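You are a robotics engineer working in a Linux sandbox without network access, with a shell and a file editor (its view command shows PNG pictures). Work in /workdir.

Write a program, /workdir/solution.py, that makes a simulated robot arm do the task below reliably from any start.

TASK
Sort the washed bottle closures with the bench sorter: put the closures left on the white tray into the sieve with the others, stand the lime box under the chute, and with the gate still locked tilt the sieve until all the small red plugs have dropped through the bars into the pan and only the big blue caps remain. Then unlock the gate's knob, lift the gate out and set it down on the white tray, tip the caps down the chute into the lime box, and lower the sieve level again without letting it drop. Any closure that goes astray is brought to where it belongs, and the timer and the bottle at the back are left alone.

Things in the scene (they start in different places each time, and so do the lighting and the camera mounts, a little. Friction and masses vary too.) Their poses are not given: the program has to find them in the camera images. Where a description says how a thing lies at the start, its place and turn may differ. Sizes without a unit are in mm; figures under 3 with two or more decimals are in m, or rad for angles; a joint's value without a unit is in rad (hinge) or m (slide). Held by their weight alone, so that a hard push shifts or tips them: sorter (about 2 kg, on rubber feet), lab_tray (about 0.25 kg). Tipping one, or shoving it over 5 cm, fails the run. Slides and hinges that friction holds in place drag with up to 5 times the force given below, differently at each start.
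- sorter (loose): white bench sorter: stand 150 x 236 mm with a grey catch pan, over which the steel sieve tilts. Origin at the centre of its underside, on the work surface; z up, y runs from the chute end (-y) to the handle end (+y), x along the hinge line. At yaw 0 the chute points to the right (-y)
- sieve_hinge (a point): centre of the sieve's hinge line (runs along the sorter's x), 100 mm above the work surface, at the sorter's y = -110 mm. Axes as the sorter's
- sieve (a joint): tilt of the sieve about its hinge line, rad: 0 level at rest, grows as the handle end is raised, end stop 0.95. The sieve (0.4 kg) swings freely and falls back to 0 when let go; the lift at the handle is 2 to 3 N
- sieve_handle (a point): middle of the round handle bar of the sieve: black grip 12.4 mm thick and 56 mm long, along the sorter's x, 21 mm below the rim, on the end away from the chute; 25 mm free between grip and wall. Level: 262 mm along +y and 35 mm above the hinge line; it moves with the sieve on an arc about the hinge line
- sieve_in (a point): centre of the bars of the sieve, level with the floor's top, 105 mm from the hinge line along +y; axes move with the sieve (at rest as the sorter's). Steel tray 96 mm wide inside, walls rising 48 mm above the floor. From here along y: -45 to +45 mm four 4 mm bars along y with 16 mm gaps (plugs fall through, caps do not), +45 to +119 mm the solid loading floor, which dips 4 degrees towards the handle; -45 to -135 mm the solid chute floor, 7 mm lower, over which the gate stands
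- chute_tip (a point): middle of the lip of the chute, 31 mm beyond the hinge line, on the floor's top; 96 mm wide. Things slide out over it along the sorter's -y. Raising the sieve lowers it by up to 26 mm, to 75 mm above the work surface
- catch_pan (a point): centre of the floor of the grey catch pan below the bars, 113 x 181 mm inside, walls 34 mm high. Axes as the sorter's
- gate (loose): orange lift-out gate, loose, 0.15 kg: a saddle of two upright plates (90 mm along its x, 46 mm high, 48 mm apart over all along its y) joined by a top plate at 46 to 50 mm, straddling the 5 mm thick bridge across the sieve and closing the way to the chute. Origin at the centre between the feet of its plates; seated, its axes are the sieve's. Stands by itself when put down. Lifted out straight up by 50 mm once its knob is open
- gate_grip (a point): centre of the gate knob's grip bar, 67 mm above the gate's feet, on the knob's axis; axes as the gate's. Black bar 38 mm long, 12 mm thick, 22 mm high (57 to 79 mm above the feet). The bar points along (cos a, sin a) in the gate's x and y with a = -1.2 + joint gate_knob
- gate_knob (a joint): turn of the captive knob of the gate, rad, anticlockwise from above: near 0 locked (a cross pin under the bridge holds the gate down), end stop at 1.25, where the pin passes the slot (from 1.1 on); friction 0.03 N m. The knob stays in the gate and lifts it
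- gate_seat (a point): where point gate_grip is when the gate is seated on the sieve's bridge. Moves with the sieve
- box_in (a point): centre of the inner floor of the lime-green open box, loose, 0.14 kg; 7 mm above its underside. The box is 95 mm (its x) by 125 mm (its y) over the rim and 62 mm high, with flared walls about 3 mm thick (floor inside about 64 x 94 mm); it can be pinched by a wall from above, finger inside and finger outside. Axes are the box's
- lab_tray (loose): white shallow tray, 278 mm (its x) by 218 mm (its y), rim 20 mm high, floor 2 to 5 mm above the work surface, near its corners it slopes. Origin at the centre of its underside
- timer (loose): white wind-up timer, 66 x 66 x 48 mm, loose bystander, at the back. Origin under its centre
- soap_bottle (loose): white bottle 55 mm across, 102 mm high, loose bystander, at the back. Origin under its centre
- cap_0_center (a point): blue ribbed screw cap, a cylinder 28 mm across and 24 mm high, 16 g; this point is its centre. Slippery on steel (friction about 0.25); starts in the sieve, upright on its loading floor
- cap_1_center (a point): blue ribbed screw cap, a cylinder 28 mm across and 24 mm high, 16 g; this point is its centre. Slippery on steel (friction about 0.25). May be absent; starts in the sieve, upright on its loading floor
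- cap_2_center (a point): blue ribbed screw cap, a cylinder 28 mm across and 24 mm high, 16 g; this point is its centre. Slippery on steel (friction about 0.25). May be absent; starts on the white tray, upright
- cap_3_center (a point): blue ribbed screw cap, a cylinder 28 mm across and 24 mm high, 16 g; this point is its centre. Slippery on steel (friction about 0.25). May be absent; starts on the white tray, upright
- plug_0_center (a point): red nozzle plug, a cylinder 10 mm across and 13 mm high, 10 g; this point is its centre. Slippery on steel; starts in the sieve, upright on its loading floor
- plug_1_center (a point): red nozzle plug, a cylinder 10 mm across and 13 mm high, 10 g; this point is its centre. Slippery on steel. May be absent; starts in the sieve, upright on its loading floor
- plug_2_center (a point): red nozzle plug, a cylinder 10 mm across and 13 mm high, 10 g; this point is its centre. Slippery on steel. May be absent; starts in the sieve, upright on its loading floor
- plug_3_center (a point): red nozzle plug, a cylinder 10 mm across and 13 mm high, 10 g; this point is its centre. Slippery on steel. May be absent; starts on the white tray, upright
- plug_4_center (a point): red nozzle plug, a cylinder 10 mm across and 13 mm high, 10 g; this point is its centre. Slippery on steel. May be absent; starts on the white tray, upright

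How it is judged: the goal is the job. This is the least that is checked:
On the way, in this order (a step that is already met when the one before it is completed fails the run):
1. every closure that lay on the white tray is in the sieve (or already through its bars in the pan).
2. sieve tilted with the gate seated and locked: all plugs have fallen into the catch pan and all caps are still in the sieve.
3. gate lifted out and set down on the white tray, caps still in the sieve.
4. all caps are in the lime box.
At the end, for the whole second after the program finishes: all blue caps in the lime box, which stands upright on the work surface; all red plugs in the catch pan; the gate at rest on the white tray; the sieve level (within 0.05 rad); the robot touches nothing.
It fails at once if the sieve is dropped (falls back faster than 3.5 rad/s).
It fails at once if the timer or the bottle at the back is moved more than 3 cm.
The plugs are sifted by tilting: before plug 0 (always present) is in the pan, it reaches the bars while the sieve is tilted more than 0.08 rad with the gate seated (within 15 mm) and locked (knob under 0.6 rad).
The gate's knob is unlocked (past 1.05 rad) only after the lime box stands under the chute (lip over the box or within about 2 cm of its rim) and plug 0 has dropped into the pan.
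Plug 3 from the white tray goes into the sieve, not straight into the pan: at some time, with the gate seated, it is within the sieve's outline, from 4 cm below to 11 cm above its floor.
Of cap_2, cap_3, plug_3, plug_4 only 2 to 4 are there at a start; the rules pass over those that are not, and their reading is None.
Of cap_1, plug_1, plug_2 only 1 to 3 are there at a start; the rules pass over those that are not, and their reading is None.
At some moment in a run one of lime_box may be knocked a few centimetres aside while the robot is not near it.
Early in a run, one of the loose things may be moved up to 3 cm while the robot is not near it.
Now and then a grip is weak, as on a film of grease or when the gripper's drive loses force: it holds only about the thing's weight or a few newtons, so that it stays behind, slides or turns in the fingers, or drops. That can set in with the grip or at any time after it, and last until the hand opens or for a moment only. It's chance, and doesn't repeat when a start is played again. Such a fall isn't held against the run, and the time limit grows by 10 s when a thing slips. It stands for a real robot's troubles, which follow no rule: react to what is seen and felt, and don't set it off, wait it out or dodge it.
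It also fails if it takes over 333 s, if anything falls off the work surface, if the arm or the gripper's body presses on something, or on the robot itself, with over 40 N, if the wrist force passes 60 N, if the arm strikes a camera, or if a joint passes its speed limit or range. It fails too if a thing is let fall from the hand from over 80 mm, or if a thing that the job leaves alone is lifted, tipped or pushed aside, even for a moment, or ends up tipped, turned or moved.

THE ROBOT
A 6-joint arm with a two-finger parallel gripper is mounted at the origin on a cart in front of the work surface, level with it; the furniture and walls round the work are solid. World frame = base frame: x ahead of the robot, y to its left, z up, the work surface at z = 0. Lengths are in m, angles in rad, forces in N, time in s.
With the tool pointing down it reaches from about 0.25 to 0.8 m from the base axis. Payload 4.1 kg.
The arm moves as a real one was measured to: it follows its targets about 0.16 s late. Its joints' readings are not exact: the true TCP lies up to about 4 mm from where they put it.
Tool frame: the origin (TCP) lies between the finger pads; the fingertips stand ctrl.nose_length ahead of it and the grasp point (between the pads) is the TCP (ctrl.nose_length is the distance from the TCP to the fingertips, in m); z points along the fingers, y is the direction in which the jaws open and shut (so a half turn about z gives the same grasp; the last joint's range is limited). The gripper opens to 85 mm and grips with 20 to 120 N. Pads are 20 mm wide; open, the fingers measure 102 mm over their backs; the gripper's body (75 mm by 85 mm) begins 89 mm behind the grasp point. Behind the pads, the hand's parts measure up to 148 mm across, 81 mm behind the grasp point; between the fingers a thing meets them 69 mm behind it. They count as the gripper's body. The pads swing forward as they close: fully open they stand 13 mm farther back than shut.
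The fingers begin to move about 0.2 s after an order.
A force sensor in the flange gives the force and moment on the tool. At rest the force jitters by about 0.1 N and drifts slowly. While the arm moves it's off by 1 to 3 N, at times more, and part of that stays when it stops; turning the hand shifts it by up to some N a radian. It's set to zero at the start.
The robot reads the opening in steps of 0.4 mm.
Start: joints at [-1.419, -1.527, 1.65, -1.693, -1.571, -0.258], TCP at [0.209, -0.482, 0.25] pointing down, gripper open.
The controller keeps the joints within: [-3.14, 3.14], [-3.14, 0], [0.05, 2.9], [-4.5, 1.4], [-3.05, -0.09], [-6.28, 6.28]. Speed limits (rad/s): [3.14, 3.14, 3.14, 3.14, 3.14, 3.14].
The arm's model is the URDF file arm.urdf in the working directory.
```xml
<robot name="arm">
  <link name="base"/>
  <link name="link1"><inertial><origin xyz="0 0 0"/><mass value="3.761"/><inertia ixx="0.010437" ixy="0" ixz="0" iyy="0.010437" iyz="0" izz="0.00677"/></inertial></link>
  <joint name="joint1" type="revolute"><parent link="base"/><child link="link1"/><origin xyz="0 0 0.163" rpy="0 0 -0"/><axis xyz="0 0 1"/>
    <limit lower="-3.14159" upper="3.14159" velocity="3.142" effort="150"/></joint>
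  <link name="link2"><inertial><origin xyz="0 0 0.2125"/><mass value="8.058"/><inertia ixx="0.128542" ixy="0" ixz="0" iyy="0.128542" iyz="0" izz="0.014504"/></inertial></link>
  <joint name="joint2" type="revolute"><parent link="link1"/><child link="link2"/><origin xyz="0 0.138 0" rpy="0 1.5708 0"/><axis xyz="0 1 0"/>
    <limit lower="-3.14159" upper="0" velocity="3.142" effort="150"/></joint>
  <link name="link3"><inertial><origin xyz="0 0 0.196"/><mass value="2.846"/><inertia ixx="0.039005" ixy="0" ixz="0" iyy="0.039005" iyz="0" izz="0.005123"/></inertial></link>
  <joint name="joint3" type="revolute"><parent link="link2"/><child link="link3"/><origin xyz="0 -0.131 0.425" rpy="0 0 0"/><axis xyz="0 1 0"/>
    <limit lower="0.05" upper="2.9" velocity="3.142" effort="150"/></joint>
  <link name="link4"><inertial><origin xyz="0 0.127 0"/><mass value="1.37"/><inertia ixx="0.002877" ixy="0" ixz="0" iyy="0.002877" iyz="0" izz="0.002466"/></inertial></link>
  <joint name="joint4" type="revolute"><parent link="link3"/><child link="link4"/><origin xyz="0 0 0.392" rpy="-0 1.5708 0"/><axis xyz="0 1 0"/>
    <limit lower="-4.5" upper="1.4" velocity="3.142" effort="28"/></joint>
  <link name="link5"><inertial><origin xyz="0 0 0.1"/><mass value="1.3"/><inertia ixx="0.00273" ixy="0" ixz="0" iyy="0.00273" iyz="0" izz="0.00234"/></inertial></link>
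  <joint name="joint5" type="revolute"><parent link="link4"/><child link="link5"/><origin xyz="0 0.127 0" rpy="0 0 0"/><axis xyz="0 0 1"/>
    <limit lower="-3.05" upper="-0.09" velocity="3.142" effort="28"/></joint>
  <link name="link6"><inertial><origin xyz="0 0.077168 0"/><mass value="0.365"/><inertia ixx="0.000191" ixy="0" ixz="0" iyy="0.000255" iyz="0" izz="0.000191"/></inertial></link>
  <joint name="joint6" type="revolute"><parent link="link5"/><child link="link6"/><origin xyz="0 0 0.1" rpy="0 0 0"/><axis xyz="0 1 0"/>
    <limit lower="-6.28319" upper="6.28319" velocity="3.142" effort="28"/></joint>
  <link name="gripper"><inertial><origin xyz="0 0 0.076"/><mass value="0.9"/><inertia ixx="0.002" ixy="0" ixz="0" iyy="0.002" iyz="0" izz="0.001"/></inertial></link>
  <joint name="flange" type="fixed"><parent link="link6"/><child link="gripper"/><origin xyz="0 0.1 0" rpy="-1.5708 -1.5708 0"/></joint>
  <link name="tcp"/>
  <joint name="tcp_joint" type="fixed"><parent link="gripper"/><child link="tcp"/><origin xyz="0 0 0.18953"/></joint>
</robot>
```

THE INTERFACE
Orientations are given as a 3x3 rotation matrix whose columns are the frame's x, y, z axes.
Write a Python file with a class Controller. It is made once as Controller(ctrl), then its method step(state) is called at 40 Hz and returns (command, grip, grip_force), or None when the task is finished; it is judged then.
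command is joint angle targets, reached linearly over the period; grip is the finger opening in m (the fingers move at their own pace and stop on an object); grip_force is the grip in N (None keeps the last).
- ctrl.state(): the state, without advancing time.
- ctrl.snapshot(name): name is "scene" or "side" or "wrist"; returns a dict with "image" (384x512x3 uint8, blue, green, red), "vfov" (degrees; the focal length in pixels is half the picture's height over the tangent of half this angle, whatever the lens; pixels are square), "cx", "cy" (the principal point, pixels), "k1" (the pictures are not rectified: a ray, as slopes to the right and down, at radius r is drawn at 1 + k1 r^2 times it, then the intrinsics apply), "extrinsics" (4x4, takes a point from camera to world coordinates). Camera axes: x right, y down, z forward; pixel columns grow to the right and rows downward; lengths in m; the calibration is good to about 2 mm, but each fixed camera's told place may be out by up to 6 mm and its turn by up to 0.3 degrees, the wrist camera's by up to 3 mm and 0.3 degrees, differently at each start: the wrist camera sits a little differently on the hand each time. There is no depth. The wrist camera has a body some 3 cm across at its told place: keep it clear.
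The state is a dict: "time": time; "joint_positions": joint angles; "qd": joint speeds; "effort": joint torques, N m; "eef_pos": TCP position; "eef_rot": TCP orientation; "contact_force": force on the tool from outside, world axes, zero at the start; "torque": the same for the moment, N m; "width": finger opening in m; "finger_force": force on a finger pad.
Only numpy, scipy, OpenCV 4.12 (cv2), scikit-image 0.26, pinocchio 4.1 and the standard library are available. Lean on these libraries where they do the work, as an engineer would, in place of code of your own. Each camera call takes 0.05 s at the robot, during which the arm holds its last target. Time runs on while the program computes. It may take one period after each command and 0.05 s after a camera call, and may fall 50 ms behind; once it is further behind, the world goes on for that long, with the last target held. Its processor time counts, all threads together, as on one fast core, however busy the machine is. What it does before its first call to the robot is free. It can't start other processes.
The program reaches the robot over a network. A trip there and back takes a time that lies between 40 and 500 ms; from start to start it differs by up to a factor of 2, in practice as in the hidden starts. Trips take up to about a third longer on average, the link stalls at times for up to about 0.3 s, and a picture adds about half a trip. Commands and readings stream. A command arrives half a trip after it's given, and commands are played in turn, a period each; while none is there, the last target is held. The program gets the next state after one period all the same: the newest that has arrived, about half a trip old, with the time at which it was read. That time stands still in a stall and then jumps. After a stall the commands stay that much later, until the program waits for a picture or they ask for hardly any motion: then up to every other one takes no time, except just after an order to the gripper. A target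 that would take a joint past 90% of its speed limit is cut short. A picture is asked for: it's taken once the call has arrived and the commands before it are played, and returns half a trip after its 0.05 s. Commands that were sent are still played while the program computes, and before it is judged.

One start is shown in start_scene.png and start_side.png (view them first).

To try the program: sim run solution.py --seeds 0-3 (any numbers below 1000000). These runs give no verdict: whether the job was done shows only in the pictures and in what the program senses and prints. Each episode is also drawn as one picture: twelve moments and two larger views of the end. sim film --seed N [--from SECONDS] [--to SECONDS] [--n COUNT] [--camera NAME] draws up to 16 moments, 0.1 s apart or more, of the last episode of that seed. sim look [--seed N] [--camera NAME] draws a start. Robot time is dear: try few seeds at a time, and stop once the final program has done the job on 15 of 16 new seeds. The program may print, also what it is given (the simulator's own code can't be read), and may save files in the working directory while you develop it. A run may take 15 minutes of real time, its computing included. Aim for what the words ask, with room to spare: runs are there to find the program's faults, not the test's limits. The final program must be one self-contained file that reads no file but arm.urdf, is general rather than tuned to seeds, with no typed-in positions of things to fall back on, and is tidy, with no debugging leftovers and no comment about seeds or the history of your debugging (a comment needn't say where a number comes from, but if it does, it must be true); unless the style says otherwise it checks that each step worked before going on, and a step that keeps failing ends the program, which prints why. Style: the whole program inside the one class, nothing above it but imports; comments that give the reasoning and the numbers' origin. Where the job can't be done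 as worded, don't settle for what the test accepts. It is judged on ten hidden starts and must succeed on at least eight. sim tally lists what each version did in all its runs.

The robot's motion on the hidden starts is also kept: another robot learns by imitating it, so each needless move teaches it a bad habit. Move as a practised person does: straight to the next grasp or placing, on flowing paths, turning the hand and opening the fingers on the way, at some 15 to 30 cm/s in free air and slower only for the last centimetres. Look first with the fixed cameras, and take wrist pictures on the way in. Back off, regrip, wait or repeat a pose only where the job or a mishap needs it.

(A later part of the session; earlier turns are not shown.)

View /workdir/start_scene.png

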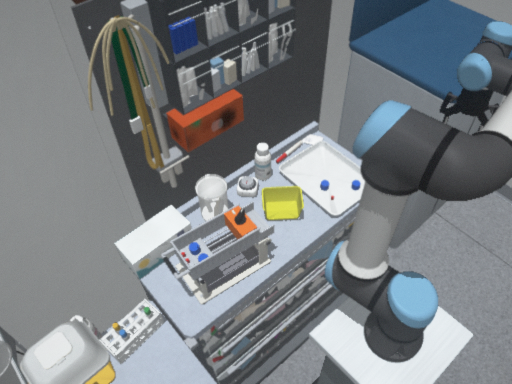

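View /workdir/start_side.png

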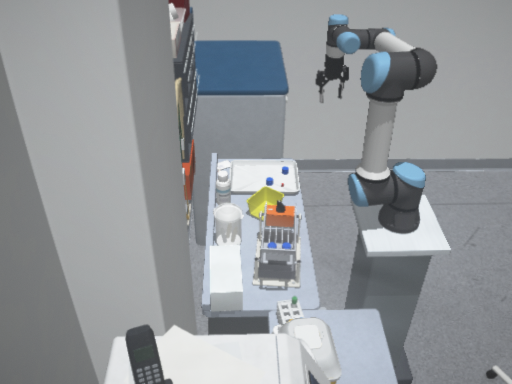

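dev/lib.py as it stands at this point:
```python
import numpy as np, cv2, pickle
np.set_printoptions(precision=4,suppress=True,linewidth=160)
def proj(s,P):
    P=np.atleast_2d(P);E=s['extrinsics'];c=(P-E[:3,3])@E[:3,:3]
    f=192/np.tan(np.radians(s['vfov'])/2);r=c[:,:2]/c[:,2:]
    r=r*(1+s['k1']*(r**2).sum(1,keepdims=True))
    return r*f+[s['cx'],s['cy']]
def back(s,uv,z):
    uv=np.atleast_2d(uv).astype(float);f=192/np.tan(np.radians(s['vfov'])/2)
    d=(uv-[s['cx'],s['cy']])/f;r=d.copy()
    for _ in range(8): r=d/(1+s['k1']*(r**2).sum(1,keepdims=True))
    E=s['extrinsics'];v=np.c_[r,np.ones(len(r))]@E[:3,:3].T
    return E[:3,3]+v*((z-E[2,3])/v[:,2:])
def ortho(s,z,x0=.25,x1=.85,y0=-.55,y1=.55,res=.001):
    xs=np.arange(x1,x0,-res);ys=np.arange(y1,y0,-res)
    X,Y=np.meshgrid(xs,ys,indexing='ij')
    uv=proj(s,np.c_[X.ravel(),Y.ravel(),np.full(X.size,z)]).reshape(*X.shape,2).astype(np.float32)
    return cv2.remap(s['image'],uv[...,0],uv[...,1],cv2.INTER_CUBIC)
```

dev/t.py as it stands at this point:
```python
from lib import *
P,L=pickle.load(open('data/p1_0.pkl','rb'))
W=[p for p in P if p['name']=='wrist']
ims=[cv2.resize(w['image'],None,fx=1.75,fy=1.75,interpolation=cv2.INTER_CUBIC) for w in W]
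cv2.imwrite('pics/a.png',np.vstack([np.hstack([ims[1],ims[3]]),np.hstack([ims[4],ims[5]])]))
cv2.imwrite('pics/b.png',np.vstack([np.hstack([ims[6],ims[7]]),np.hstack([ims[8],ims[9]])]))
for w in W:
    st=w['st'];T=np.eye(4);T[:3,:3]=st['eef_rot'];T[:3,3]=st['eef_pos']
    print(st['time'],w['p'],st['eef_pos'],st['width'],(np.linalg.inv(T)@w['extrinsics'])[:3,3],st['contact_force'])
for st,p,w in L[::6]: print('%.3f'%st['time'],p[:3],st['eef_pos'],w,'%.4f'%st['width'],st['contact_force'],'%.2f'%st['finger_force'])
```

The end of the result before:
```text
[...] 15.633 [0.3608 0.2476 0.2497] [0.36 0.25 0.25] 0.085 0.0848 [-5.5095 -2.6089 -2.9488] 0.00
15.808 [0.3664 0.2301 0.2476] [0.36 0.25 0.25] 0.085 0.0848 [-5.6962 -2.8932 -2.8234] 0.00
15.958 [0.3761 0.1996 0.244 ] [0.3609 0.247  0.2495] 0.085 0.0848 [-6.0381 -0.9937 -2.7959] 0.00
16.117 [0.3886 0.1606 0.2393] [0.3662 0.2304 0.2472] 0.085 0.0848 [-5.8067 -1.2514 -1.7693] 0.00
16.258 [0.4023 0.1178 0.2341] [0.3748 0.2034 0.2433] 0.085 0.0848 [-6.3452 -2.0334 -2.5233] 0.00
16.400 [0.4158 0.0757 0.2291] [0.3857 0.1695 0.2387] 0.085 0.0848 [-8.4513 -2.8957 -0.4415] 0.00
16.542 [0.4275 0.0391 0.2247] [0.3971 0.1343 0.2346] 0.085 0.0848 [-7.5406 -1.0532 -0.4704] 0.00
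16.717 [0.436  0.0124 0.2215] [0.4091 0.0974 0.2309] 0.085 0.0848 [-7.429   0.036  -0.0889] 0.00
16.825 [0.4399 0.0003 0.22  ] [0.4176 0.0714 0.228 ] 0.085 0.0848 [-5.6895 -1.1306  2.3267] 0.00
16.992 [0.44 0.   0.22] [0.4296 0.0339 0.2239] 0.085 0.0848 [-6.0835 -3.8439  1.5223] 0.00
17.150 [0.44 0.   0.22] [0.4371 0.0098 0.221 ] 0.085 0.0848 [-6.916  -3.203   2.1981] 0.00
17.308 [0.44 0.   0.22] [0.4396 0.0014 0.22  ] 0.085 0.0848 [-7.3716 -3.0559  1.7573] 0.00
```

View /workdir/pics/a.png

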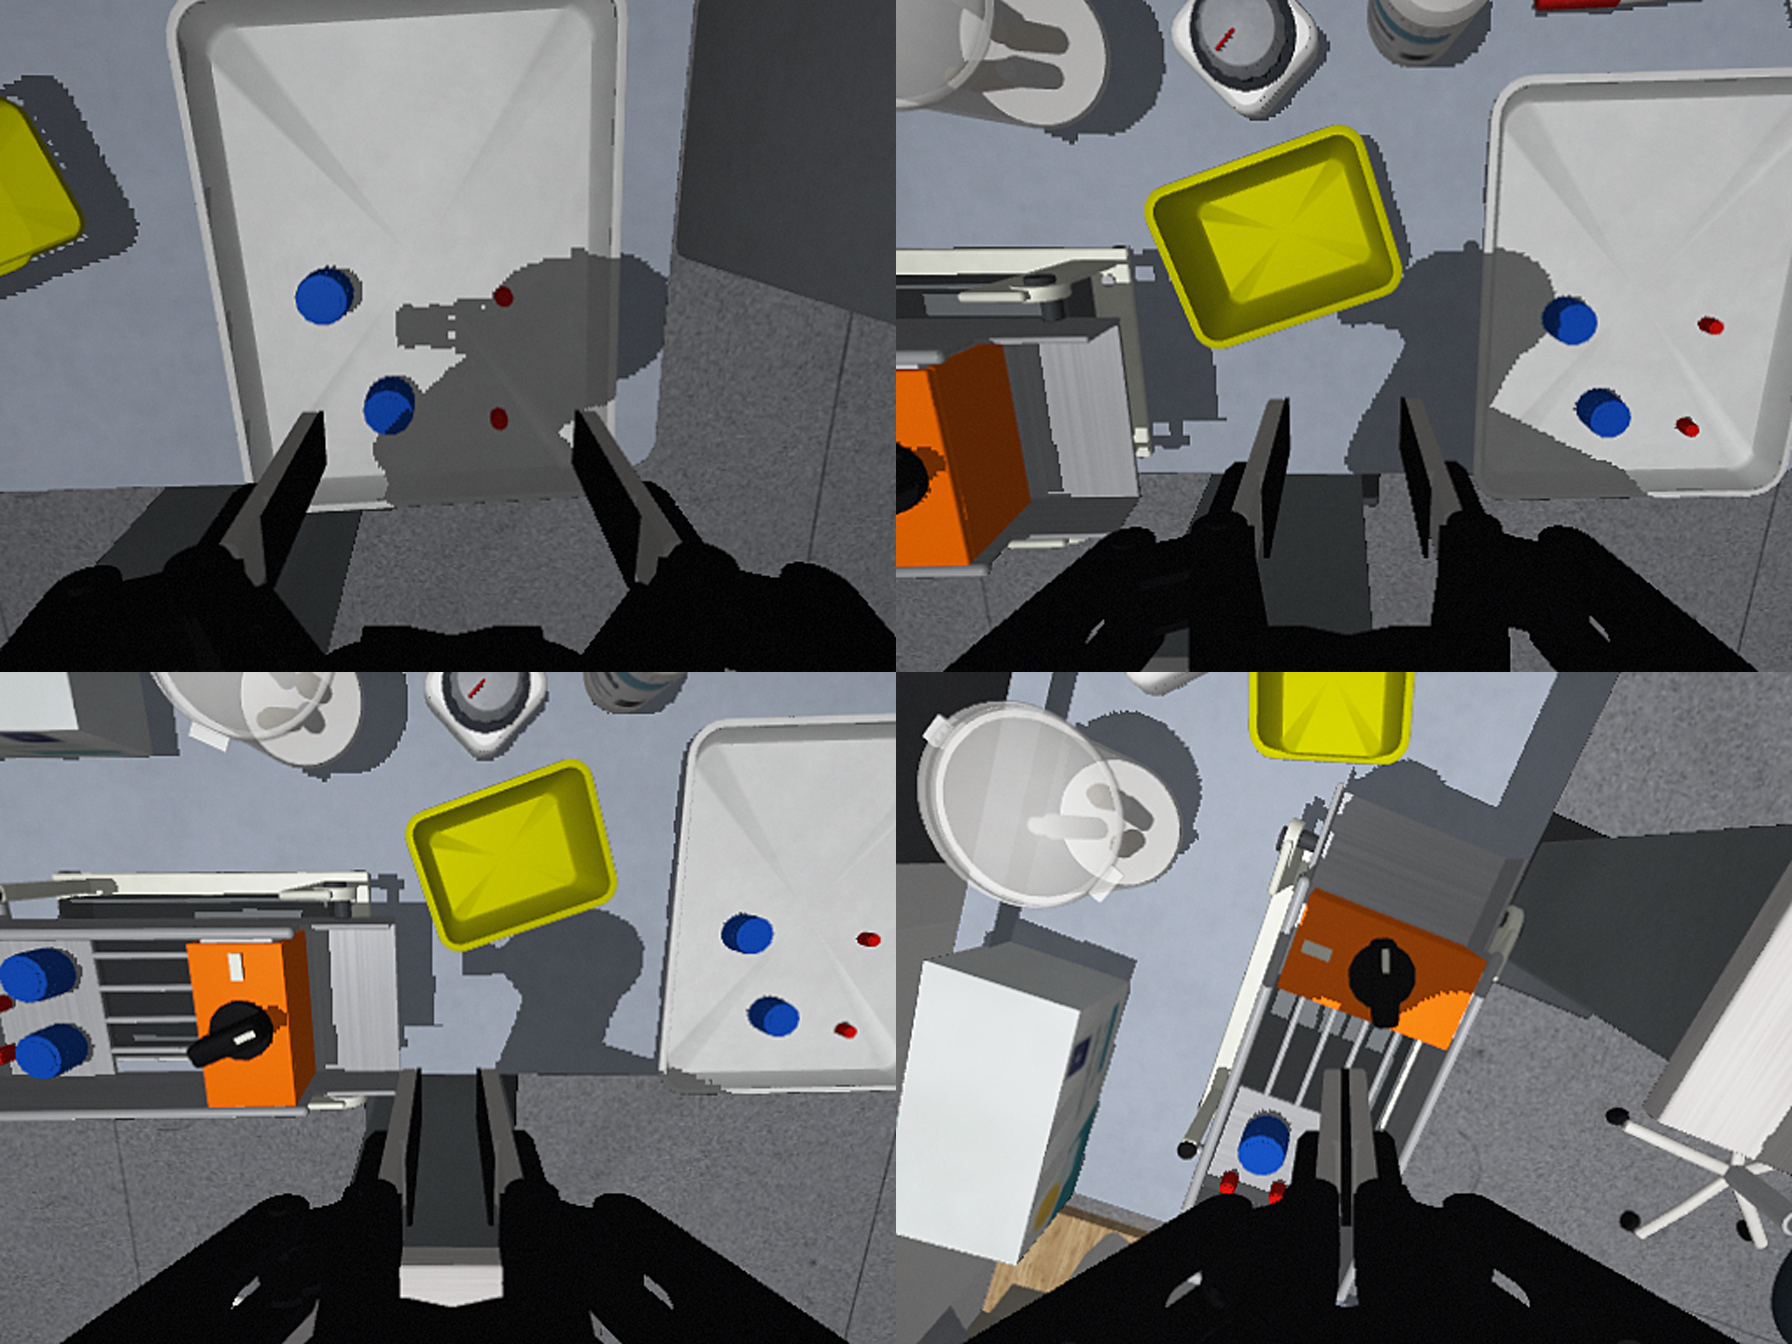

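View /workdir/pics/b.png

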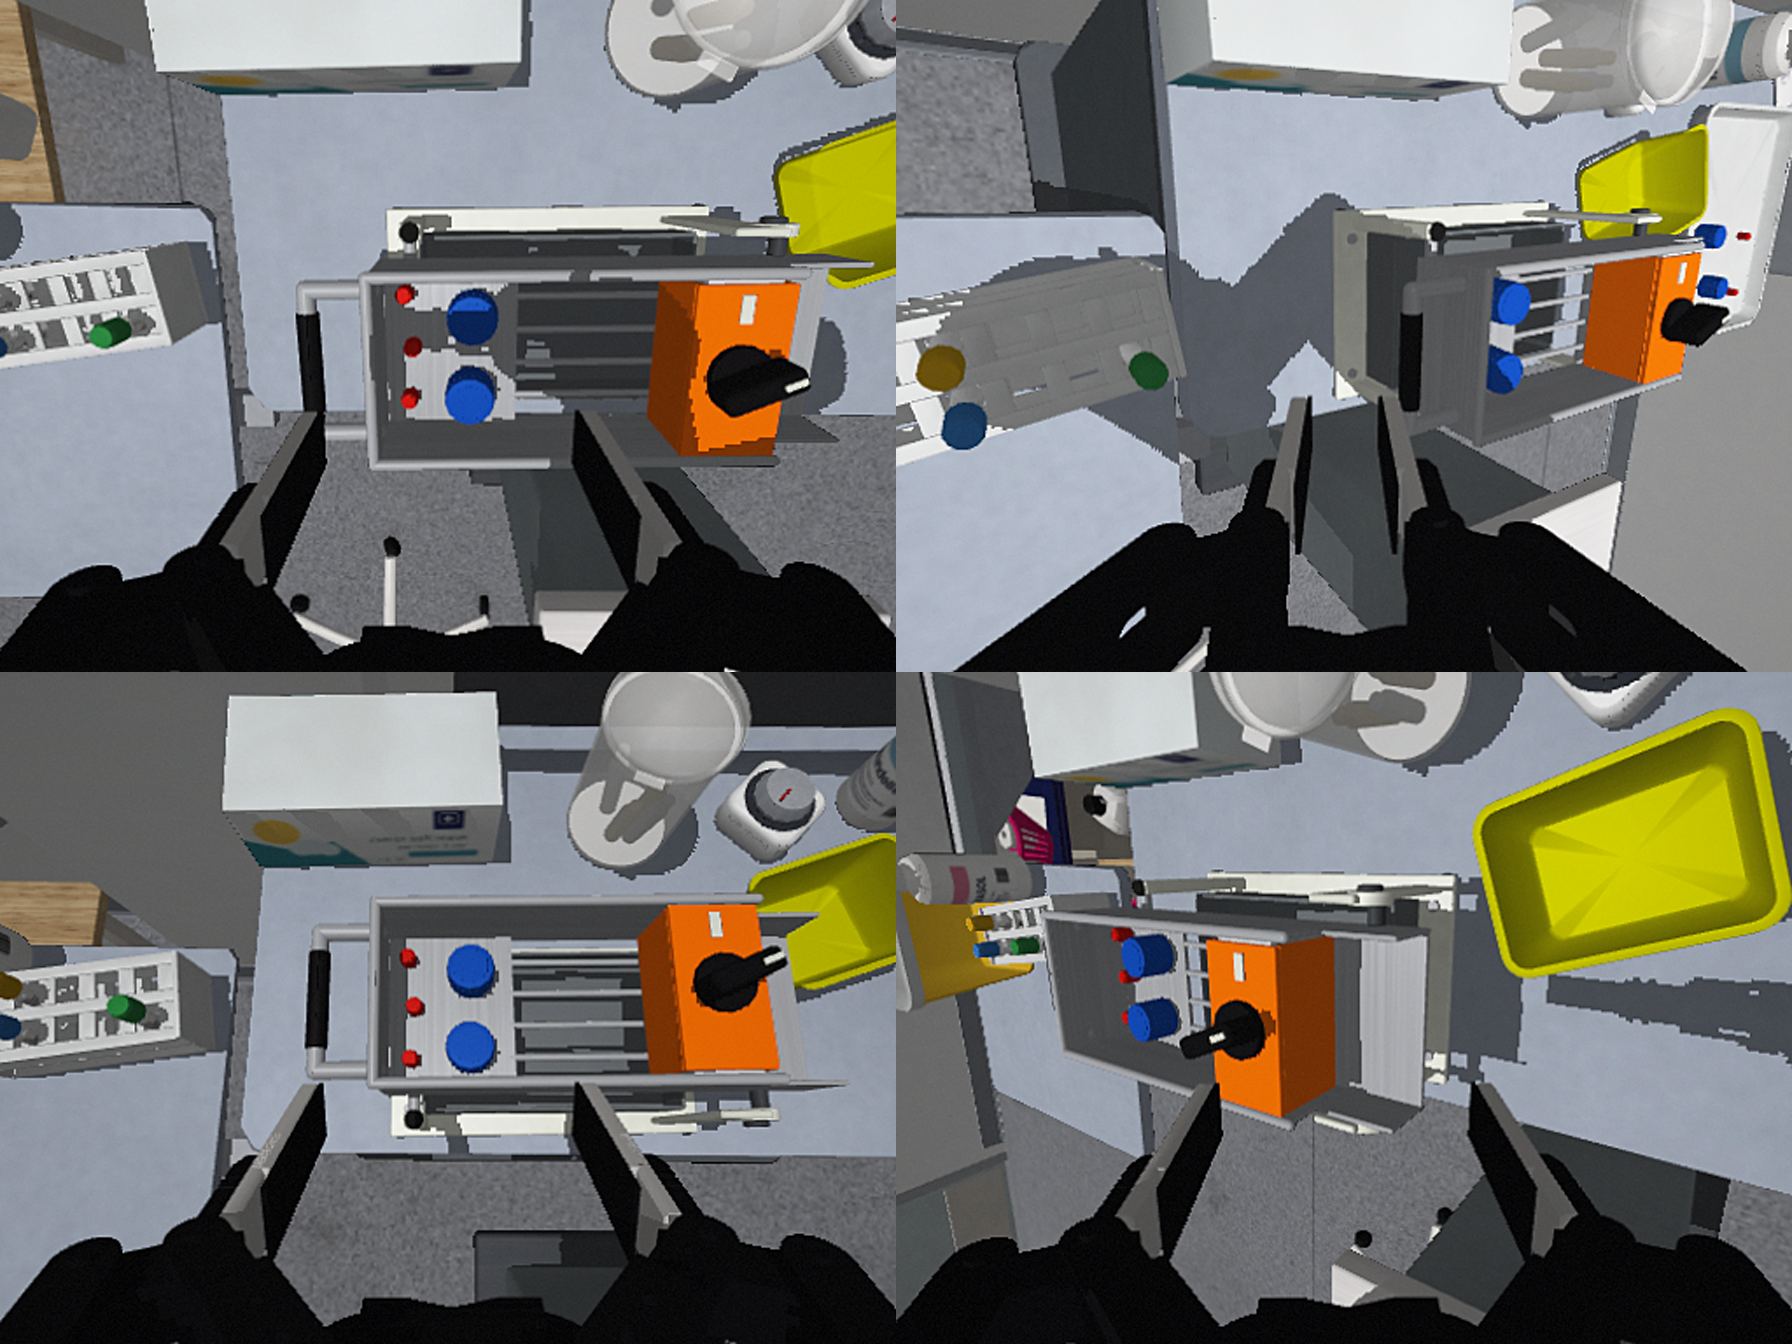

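```bash
cd /workdir; mkdir -p data/w; rm -f pics/look*; for s in $(seq 0 29); do f=$(sim look --seed $s --camera wrist | awk '{print $2}'); mv $f data/w/$s.png; done; python - <<'E'
import cv2,numpy as np
ims=[cv2.imread(f'data/w/{s}.png') for s in range(12)]
cv2.imwrite('pics/a.png',np.vstack([np.hstack([cv2.resize(i[220:384,110:400],None,fx=2,fy=2,interpolation=cv2.INTER_NEAREST) for i in ims[k:k+3]]) for k in range(0,12,3)]))
E
cat > dev/t.py <<'E'
from lib import *
P,L=pickle.load(open('data/p1_0.pkl','rb'))
W=[p for p in P if p['name']=='wrist']
def tri(obs):
    A=np.zeros((3,3));b=np.zeros(3)
    for k,u,v in obs:
        s=W[k];o=s['extrinsics'][:3,3];d=back(s,[(u%896+.5)/1.75-.5,(v%672+.5)/1.75-.5],0)[0]-o;d/=np.linalg.norm(d);M=np.eye(3)-np.outer(d,d);A+=M;b+=M@o
    p=np.linalg.solve(A,b)
    return p,np.array([proj(W[k],p)[0]-[(u%896+.5)/1.75-.5,(v%672+.5)/1.75-.5] for k,u,v in obs]).ravel().round(1)
print('gate label',*tri([(4,236,967),(5,1317,950),(6,748,309),(7,1683,273),(8,715,924),(9,1239,966)]))
print('knob mark',*tri([(4,245,1039),(5,1386,960),(6,797,385),(8,772,958),(9,1240,1034)]))
print('gate +x+y',*tri([(4,187,944),(6,695,284),(8,668,906),(9,1207,940)]))
print('gate -x-y',*tri([(4,294,1106),(6,772,455),(8,779,1069),(9,1283,1116)]))
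print('gate -x+y',*tri([(4,209,1106),(6,679,453),(8,679,1071),(5,1448,1049)]))
print('handle',*tri([(6,311,363),(7,1411,362),(8,318,999)]))
print('cap',*tri([(6,470,317),(8,470,970),(4,26,977),(9,1147,957)]))
print('plug',*tri([(6,409,398),(8,409,1058)]))
print('post',*tri([(6,408,232),(7,1437,232),(5,1186,1150),(9,1139,888)]))
print('lip+x',*tri([(3,1119,320),(4,396,926),(9,1428,931)]))
print('traycap',*tri([(1,322,298),(2,322,298),(3,1576,322),(4,753,934)]))
print('trayplug',*tri([(2,504,297),(3,1716,327),(4,874,940)]))
E
python dev/t.py
```

View /workdir/pics/a.png

```text
gate label [0.4642 0.1073 0.1584] [ 0.1  2.9  1.9 -0.6 -1.5 -1.3 -0.  -3.1 -0.3 -2.1 -0.2  2.9]
knob mark [0.4358 0.0943 0.1804] [ 4.3 -0.5  2.2 -3.8 -3.8 -3.8 -1.6  0.  -6.5  2.9]
gate +x+y [0.4762 0.1312 0.1558] [ 0.8  2.3  0.3 -1.6 -1.4 -2.5  0.9  1.8]
gate -x-y [0.3866 0.0828 0.1564] [ 1.3  1.4 -1.5 -1.6 -0.7 -1.8 -0.5  1.6]
gate -x+y [0.3859 0.1311 0.1552] [ 0.5  1.7 -2.6 -0.6  0.9 -2.   0.6 -0.6]
handle [0.4271 0.3233 0.1342] [ 0.3  1.  -0.  -1.1 -0.5  0.1]
cap [0.4512 0.238  0.12  ] [-0.8 -1.1 -1.6 -2.4  5.6  1.9 -1.7  0.9]
plug [0.3973 0.2729 0.1083] [ 0. -0. -0. -0.]
post [0.4951 0.2733 0.0937] [-0.8 -0.9  0.4 -3.2  2.2 -0.3 -0.6  1.6]
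lip+x [0.4828 0.0313 0.096 ] [ 1.1  2.3 -0.8 -2.6 -0.1  0.8]
traycap [ 0.4682 -0.2279  0.0248] [-3.2  0.1  3.8  6.1 -1.1 -2.   0.9 -2.7]
trayplug [ 0.4643 -0.3208  0.0183] [ 0.2  9.2 -0.6 -3.   0.8 -4.1]
```

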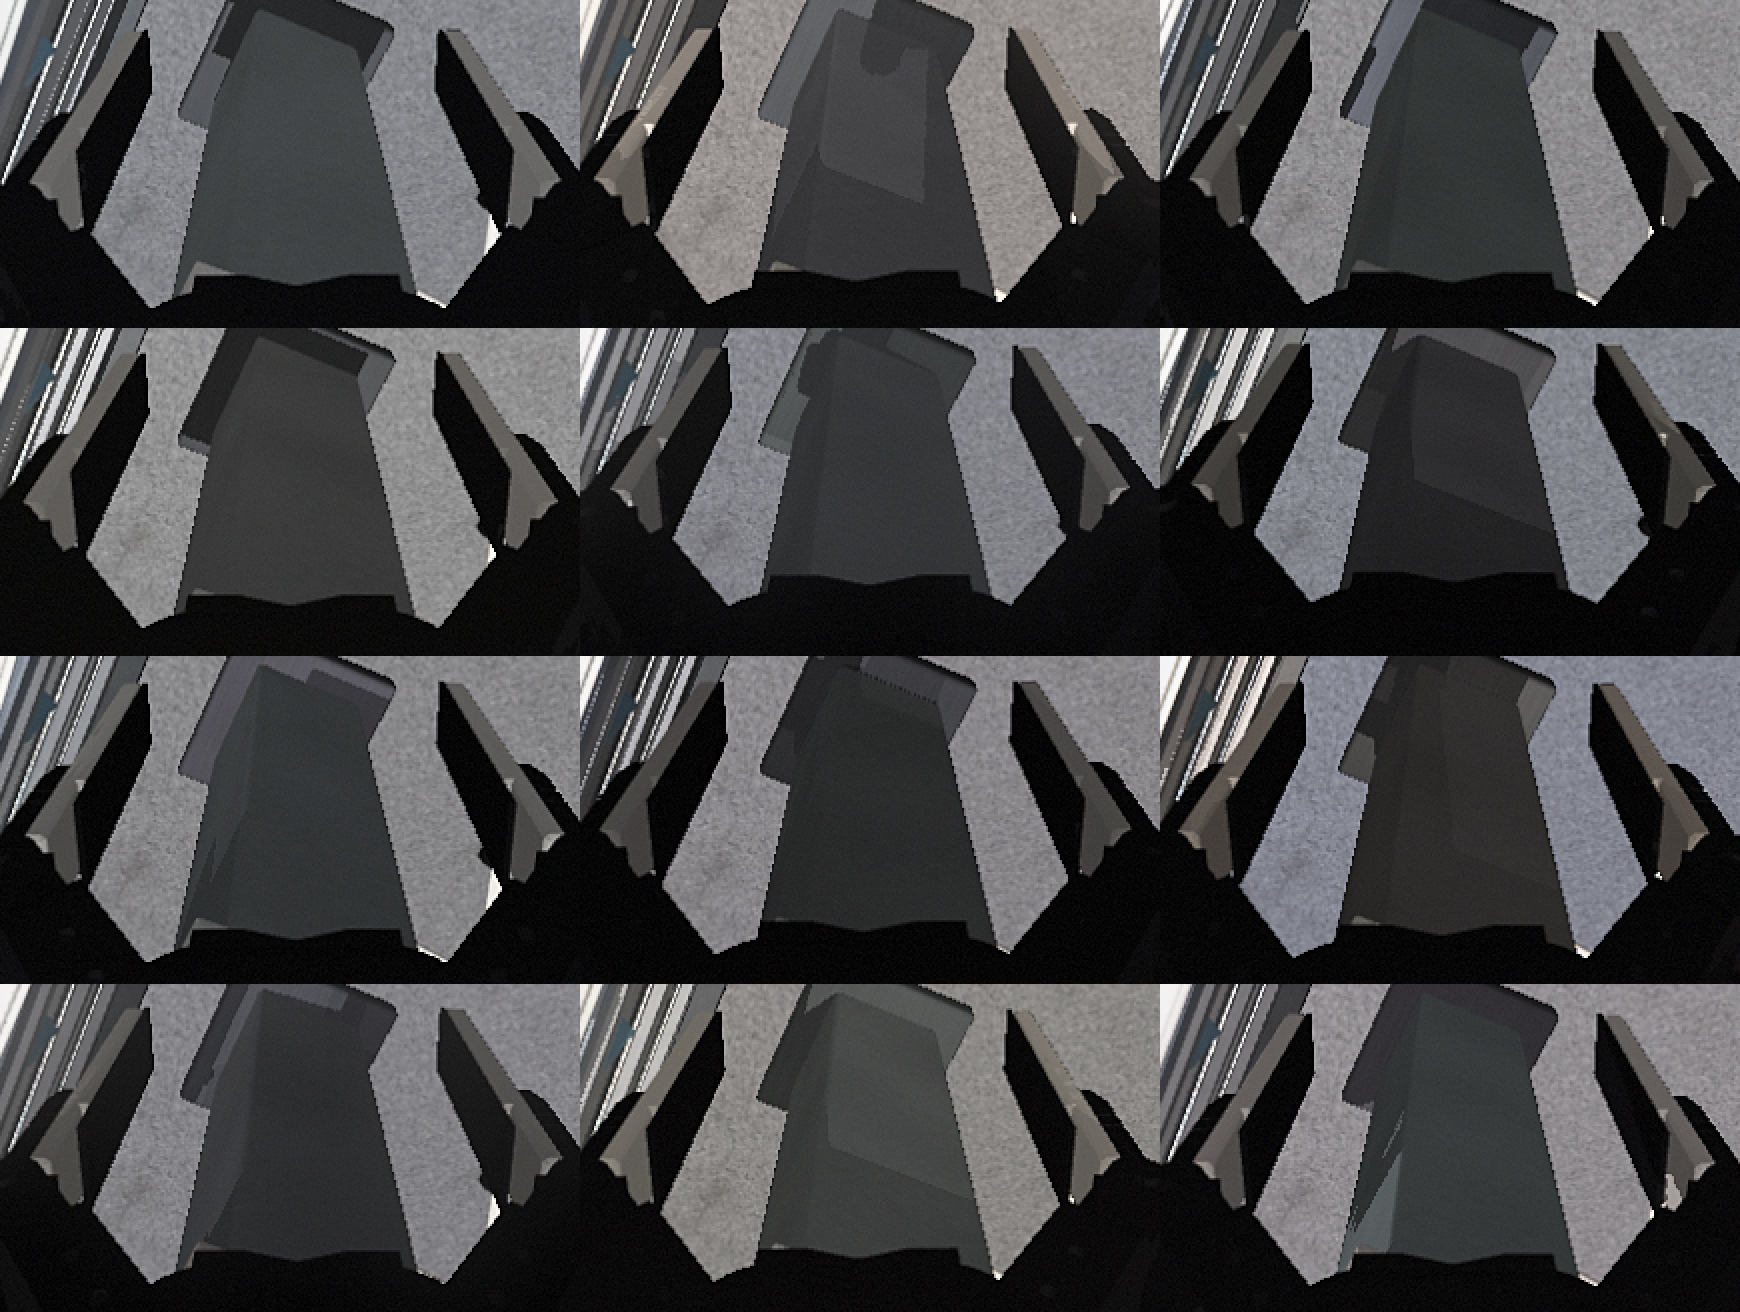

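```bash
cd /workdir; cat > dev/cal.py <<'E'
from lib import *
from scipy.optimize import least_squares
d=pickle.load(open('data/p0_0.pkl','rb'));st=d['st'];T=np.eye(4);T[:3,:3]=st['eef_rot'];T[:3,3]=st['eef_pos']
S=dict(d['wrist']);S['extrinsics']=np.linalg.inv(T)@S['extrinsics']
def edges(img):
    g=img.max(2).astype(float);out=[]
    for side,(a,b) in ((-1,(140,200)),(1,(312,372))):
        pts=[]
        for v in range(242,322):
            row=g[v,a:b][::-side]  # from finger towards the middle
            dk=np.flatnonzero(row<0.45*np.median(row[-6:]))
            if not len(dk): continue
            k=dk[-1]
            if k>len(row)-4 or k<2: continue
            lo,hi=row[k-1],row[k+2]
            x=k+1.5-np.clip((row[k:k+2]-lo)/(hi-lo),0,1).sum()
            pts.append((a+x if side<0 else b-1-x,v))
        out.append(np.array(pts))
    return out
def res(E,dt,geo):
    s=dict(S);s['extrinsics']=S['extrinsics'].copy();s['extrinsics'][:3,3]+=dt;r=[]
    for side,e in zip((-1,1),E):
        uv=proj(s,[[.02,side*geo[0],geo[1]],[-geo[2],side*geo[0],geo[1]],[-geo[2],side*geo[3],-.04]])
        r.append(np.interp(e[:,1],uv[:,1],uv[:,0])-e[:,0])
    return np.concatenate(r)
if __name__=='__main__':
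  Es=[edges(cv2.imread(f'data/w/{s}.png')) for s in range(30)]
  g=least_squares(lambda g:np.concatenate([res(E,0,g) for E in Es]),[.0425,.006,.011,.0425],x_scale=1e-3).x;print(g)
  for geo in (g,[.0426,.006,.011,.0426]):
    D=[]
    for E in Es:
        r=least_squares(lambda t:res(E,t,geo),np.zeros(3),loss='soft_l1',f_scale=.5,x_scale=1e-3);D.append(np.r_[r.x*1e3,np.median(abs(r.fun)),len(r.fun)])
    D=np.array(D);print(D[:12].round(2));print(D.mean(0),D.std(0),abs(D).max(0))
E
python dev/cal.py
```

```text
[0.0452 0.0142 0.0158 0.0452]
[[  1.33  -0.92   0.27   0.21 158.  ]
 [  0.82   2.14  -0.1    0.21 159.  ]
 [  1.86  -0.4   -0.92   0.18 160.  ]
 [ -0.57  -0.03   0.74   0.21 157.  ]
 [ -0.98  -0.09  -2.04   0.2  159.  ]
 [ -2.64  -0.63  -1.6    0.21 158.  ]
 [ -0.27  -0.94   1.71   0.21 158.  ]
 [ -0.3    0.77   0.46   0.2  160.  ]
 [  0.32   1.16   0.36   0.16 158.  ]
 [ -0.43  -1.24   0.02   0.23 160.  ]
 [  1.4    2.02  -1.6    0.21 155.  ]
 [  2.06  -0.96  -1.39   0.2  160.  ]]
[ -0.0194   0.2647   0.0921   0.2034 157.6   ] [1.3622 1.2282 1.1097 0.0179 2.0753] [  2.9129   2.9513   2.0434   0.2636 160.    ]
[[  0.4   -0.89   2.93   0.2  158.  ]
 [ -0.02   1.98   2.93   0.24 159.  ]
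 [  0.94  -0.42   2.1    0.22 160.  ]
 [ -1.37  -0.08   4.05   0.25 157.  ]
 [ -1.73  -0.14   2.31   0.31 159.  ]
 [ -3.31  -0.64   3.13   0.32 158.  ]
 [ -1.1   -0.92   4.24   0.23 158.  ]
 [ -1.08   0.68   3.59   0.25 160.  ]
 [ -0.51   1.05   3.38   0.24 158.  ]
 [ -1.25  -1.22   3.07   0.22 160.  ]
 [  0.52   1.87   1.51   0.25 155.  ]
 [  1.12  -0.96   1.72   0.22 160.  ]]
[ -0.8411   0.2086   3.345    0.2477 157.6   ] [1.2847 1.162  0.954  0.0315 2.0753] [  3.5719   2.7523   5.3243   0.3193 160.    ]
```

```bash
cd /workdir; cat > dev/t2.py <<'E'
from cal import *
from scipy.spatial.transform import Rotation as Rot
P,L=pickle.load(open('data/p1_0.pkl','rb'))
W=[p for p in P if p['name']=='wrist']
geo=[.0431,.0056,.0112,.0431]
dt=least_squares(lambda t:res(edges(W[0]['image']),t,geo),np.zeros(3),loss='soft_l1',f_scale=.5,x_scale=1e-3).x;print(dt)
dc=S['extrinsics'][:3,:3].T@dt
for w in W: w['extrinsics']=w['extrinsics'].copy();w['extrinsics'][:3,3]+=w['extrinsics'][:3,:3]@dc
exec('def tri'+open('dev/t.py').read().split('def tri')[1])
for k,w in enumerate(W):
    im=cv2.resize(w['image'],None,fx=3,fy=3,interpolation=cv2.INTER_CUBIC);cv2.imwrite(f'pics/w{k}.png',im)
E
python dev/t2.py
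python - <<'E'
import cv2,numpy as np,pickle
P,L=pickle.load(open('/workdir/data/p1_0.pkl','rb'))
W=[p for p in P if p['name']=='wrist']
c=[W[4]['image'][120:280,80:260],W[9]['image'][110:270,150:330],W[6]['image'][115:275,330:510],W[8]['image'][110:270,330:510]]
c=[cv2.resize(i,None,fx=4.5,fy=4.5,interpolation=cv2.INTER_CUBIC) for i in c]
cv2.imwrite('/workdir/pics/a.png',np.vstack([np.hstack(c[:2]),np.hstack(c[2:])]))
E
```

View /workdir/pics/a.png

```text
[ 0.0013 -0.0009  0.0008]
gate label [0.4656 0.1078 0.1578] [ 0.4  2.9  1.2  1.  -1.  -1.3  0.3 -3.1 -0.2 -1.7  0.7  2.8]
knob mark [0.4373 0.0947 0.18  ] [ 4.6 -0.5  1.4 -2.1 -2.9 -3.7 -1.3  0.2 -5.7  2.8]
gate +x+y [0.4776 0.1321 0.1556] [ 0.4  2.3  0.6 -1.6 -1.5 -2.3  1.1  1.7]
gate -x-y [0.3881 0.0838 0.1562] [ 1.   1.5 -1.1 -1.5 -0.9 -1.8 -0.3  1.4]
gate -x+y [0.3871 0.1314 0.154 ] [ 1.3  1.6 -2.1 -0.7  1.1 -1.6 -0.1  0.5]
handle [0.4286 0.3242 0.1338] [ 0.2  0.9  0.  -1.1 -0.4  0.2]
cap [0.4526 0.2388 0.1198] [-0.7 -1.1 -1.6 -2.3  5.2  1.9 -1.5  0.9]
plug [0.3988 0.2738 0.1081] [ 0. -0. -0. -0.]
post [0.4965 0.2738 0.093 ] [-0.4 -0.9  0.5 -3.1  1.9  0.8  0.2  1.5]
lip+x [0.4842 0.0321 0.0962] [ 0.8  2.4 -0.8 -2.6  0.2  0.7]
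traycap [ 0.4695 -0.227   0.024 ] [-3.2  0.1  3.8  6.1 -1.1 -2.   0.9 -2.7]
trayplug [ 0.4656 -0.3199  0.0175] [ 0.2  9.2 -0.6 -3.   0.8 -4.1]
```

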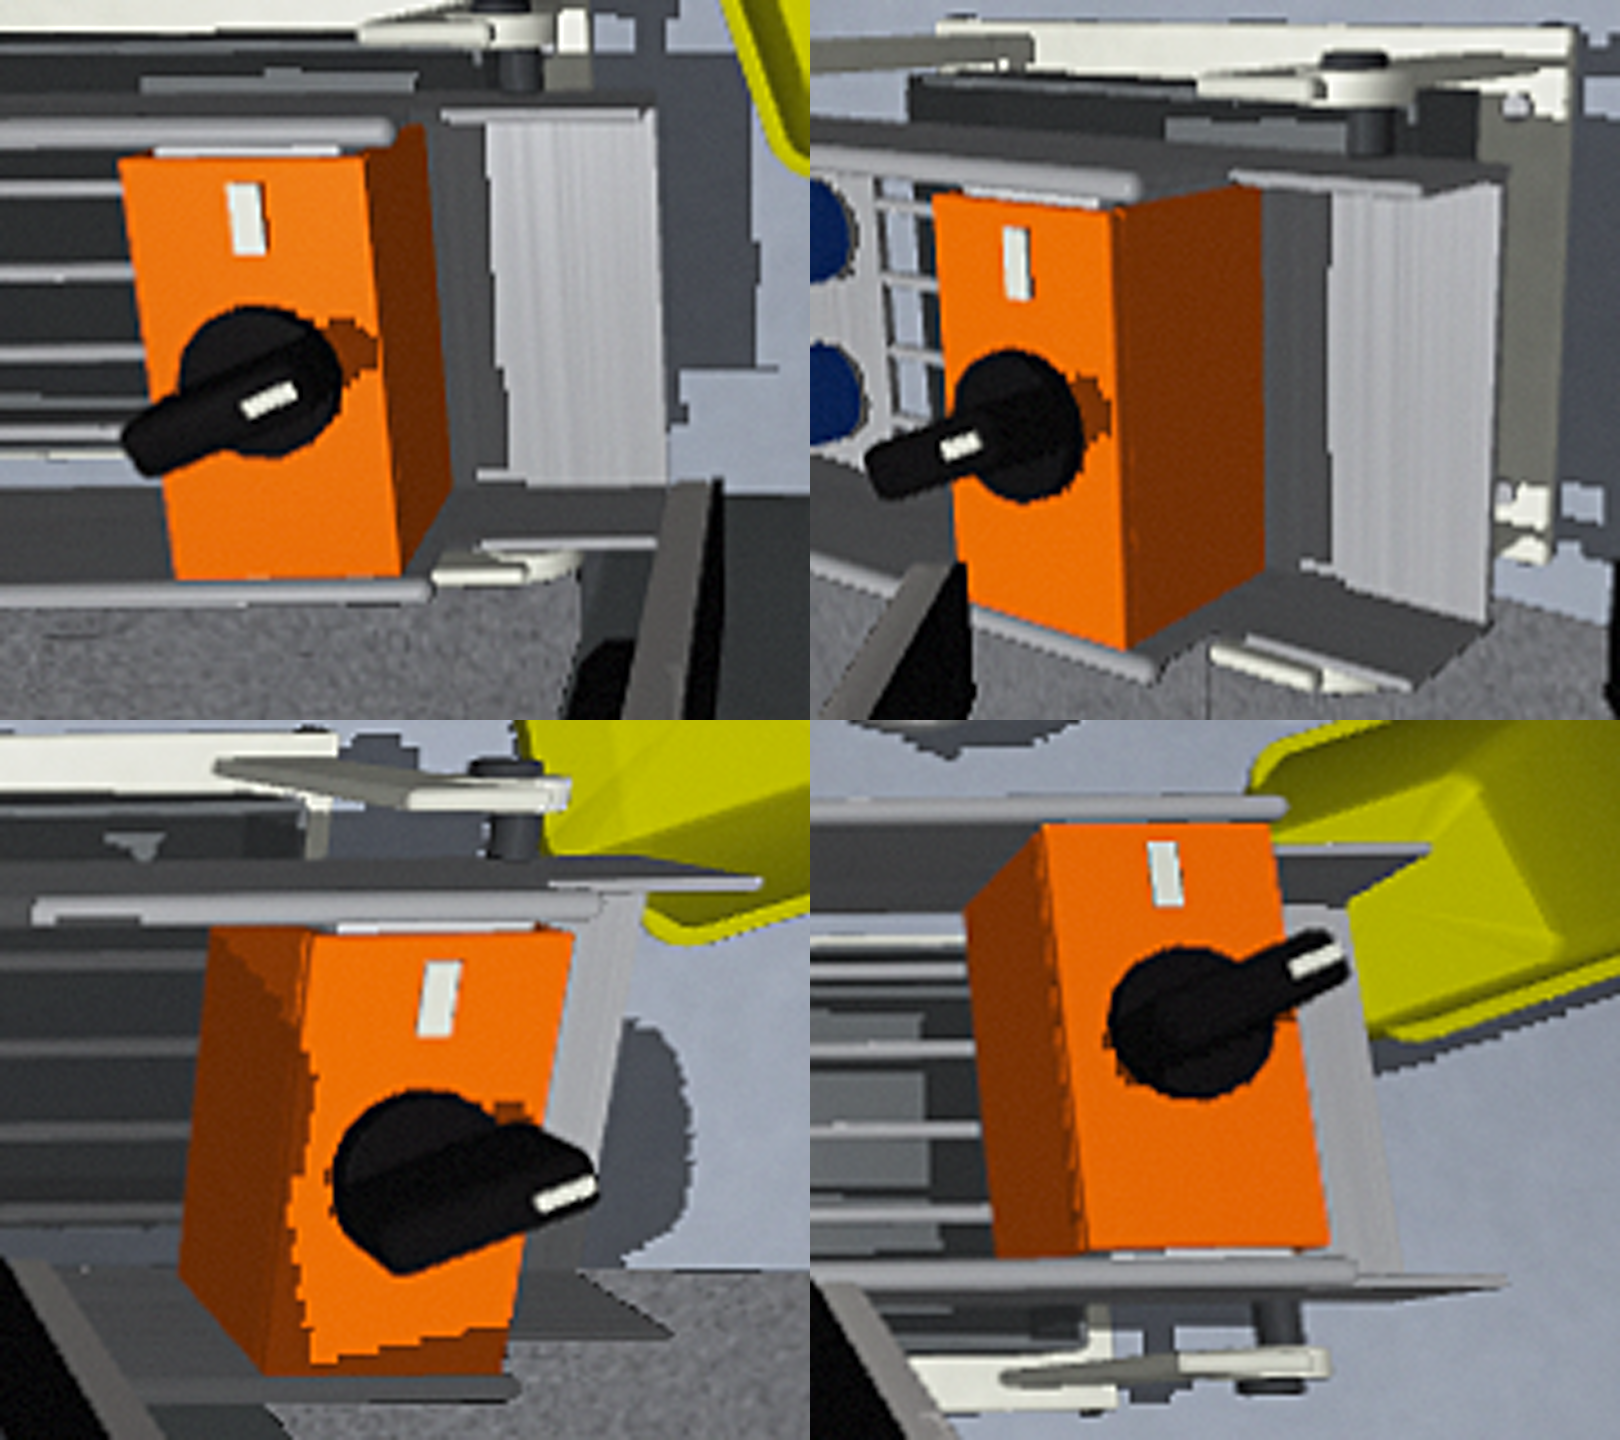

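```bash
cd /workdir; cat > dev/t3.py <<'E'
from cal import *
import pinocchio as pin
from scipy.spatial.transform import Rotation as Rot
P,L=pickle.load(open('data/p1_0.pkl','rb'))
W=[p for p in P if p['name']=='wrist']
m=pin.buildModelFromUrdf('arm.urdf');D=m.createData();F=m.getFrameId('tcp')
def fk(q): pin.framesForwardKinematics(m,D,q);return D.oMf[F].homogeneous.copy()
M=S['extrinsics']
for w in W:
    w['q']=least_squares(lambda q:(fk(q)@M-w['extrinsics']).ravel(),w['st']['joint_positions']).x
def masks(im):
    b,g,r=im.astype(float).transpose(2,0,1)
    return dict(white=(b>150)&(abs(r-b)<40),red=(r>60)&(g<.35*r)&(b<.4*r),blue=(b>60)&(r<.45*b),green=(g>1.4*r)&(g>1.3*b)&(g>50))
pts=dict(label=('white',[.4656,.1078,.157]),mark=('white',[.437,.0947,.18]),timer=('red',back(W[4],[[478/1.75,16/1.75]],.048)[0]),
 p1=('red',[.3988,.2738,.106]),p2=('red',back(W[6],[[413/1.75,347/1.75]],.106)[0]),p3=('red',back(W[6],[[404/1.75,295/1.75]],.106)[0]),
 c1=('blue',back(W[6],[[470/1.75,317/1.75]],.112)[0]),c2=('blue',back(W[6],[[470/1.75,395/1.75]],.112)[0]),
 t1=('blue',[.4695,-.227,.015]),t2=('red',[.4656,-.322,.01]),t3=('red',back(W[2],[[500/1.75,417/1.75]],.01)[0]),t4=('blue',back(W[3],[[707/1.75,413/1.75]],.015)[0]))
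obs=[]
use=dict(label=[4,5,6,7,8,9],mark=[4,5,6,8,9],timer=[3,4,8],p1=[6,8],p2=[6,8],p3=[6,8],c1=[6,8,9],c2=[6,8,5,4],t1=[0,1,2,3,4],t2=[0,1,2,3,4,7],t3=[0,1,2,3,4],t4=[0,1,2,3,4])
for j,(n,(c,p)) in enumerate(pts.items()):
    for k in use[n]:
        _,lab,stt,cen=cv2.connectedComponentsWithStats(masks(W[k]['image'])[c].astype(np.uint8));u=proj(W[k],p)[0]
        d=np.linalg.norm(cen-u,axis=1)+1e3*(stt[:,4]<8);i=d.argmin()
        if d[i]<9: obs.append((j,k,cen[i]))
X0=np.array([p for c,p in pts.values()])
def f(x,sj,sr):
    X=x[12:].reshape(-1,3);Mx=M.copy();Mx[:3,3]+=x[6:9];Mx[:3,:3]=Rot.from_rotvec(x[9:12]).as_matrix()@M[:3,:3]
    C=[dict(w,extrinsics=fk(w['q']+x[:6])@Mx) for w in W]
    return np.concatenate([proj(C[k],X[j])[0]-u for j,k,u in obs]+[x[:6]/sj*.3,(x[6:9]-[.0013,-.0009,.0008])/.001*.3,x[9:12]/sr*.3])
for sj,sr in((1e-6,1e-6),(1e-6,.02),(.004,.003)):
    r=least_squares(f,np.r_[np.zeros(12),X0.ravel()],args=(sj,sr),x_scale=1e-3,loss='soft_l1');print(r.x[:12],np.sqrt(np.mean(r.fun[:-12]**2)))
    print(r.x[12:].reshape(-1,3))
for (j,k,u),e in zip(obs,r.fun[:-12].reshape(-1,2)):print(list(pts)[j],k,e.round(1),end='; ')
E
python dev/t3.py
```

```text
[-0.     -0.     -0.     -0.     -0.     -0.      0.0027  0.0067  0.0046 -0.      0.     -0.    ] 1.271035674232662
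[[ 0.4674  0.1003  0.1556]
 [ 0.442   0.0886  0.1837]
 [ 0.6262 -0.0257  0.0369]
 [ 0.4014  0.2655  0.1069]
 [ 0.4333  0.2634  0.1074]
 [ 0.4641  0.2676  0.1066]
 [ 0.4538  0.2292  0.1146]
 [ 0.4076  0.2303  0.117 ]
 [ 0.4676 -0.2353  0.0088]
 [ 0.4629 -0.3344  0.0006]
 [ 0.3772 -0.3494  0.0358]
 [ 0.4015 -0.2662  0.0099]]
[-0.      0.      0.      0.     -0.     -0.      0.0015 -0.0045  0.0016 -0.0103 -0.0074 -0.0177] 0.6785609922019377
[[ 0.465   0.1072  0.1588]
 [ 0.4377  0.0954  0.1875]
 [ 0.6209 -0.0171  0.0435]
 [ 0.3964  0.2714  0.1076]
 [ 0.4284  0.2698  0.1075]
 [ 0.4594  0.2745  0.106 ]
 [ 0.4492  0.2359  0.1169]
 [ 0.4026  0.2362  0.1179]
 [ 0.4648 -0.2291  0.0151]
 [ 0.4619 -0.3274  0.0083]
 [ 0.4004 -0.3044 -0.0256]
 [ 0.4    -0.2609  0.0171]]
[ 0.      0.0023 -0.0016  0.0021 -0.0069 -0.0069  0.001  -0.0007  0.001  -0.0027 -0.0045 -0.0039] 0.6181664378135067
[[ 0.465   0.1037  0.1588]
 [ 0.4374  0.0922  0.1873]
 [ 0.62   -0.0211  0.0437]
 [ 0.3977  0.2685  0.1079]
 [ 0.4297  0.2667  0.108 ]
 [ 0.4606  0.2712  0.1067]
 [ 0.4498  0.2326  0.1172]
 [ 0.4037  0.2332  0.1185]
 [ 0.4632 -0.2315  0.0156]
 [ 0.4597 -0.3295  0.0088]
 [ 0.3902 -0.3199 -0.0012]
 [ 0.3983 -0.2627  0.0176]]
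label 4 [-0.1  0.3]; label 6 [-0.1  0.1]; label 7 [-0.6  0.1]; label 8 [ 0.5 -0.6]; label 9 [ 0.  -0.1]; mark 4 [-0.1 -0.1]; mark 6 [ 0.5 -0.3]; mark 8 [-0.   4.4]; mark 9 [-0.4 -0.5]; timer 3 [0.4 0.3]; timer 4 [-0.4 -0. ]; timer 8 [-0.2 -0.7]; p1 6 [ 0.1 -0. ]; p1 8 [-0.1 -0. ]; p2 6 [ 0. -0.]; p2 8 [-0. -0.]; p3 6 [ 0. -0.]; p3 8 [-0. -0.]; c1 6 [0.1 0.2]; c1 8 [-0.1  0.1]; c1 9 [-0.  -0.4]; c2 6 [-0.   0.1]; c2 8 [-0.1 -0.2]; c2 4 [0.2 0.2]; t1 0 [-1.   0.4]; t1 1 [ 0.8 -0. ]; t1 2 [ 0.5 -0.3]; t1 3 [-1.   0.6]; t1 4 [-0.3  0.1]; t2 0 [ 0.4 -0.5]; t2 1 [-0.5  0.3]; t2 2 [-0.5  0.4]; t2 3 [ 0.4 -0.2]; t2 4 [ 0.5 -0.6]; t2 7 [-0.2 -0.3]; t3 0 [-0.  0.]; t4 0 [0.4 0.6]; t4 1 [-0.1 -0.6]; t4 2 [ 0.  -0.9]; t4 3 [0.1 0.8]; t4 4 [0.3 0.5];
```

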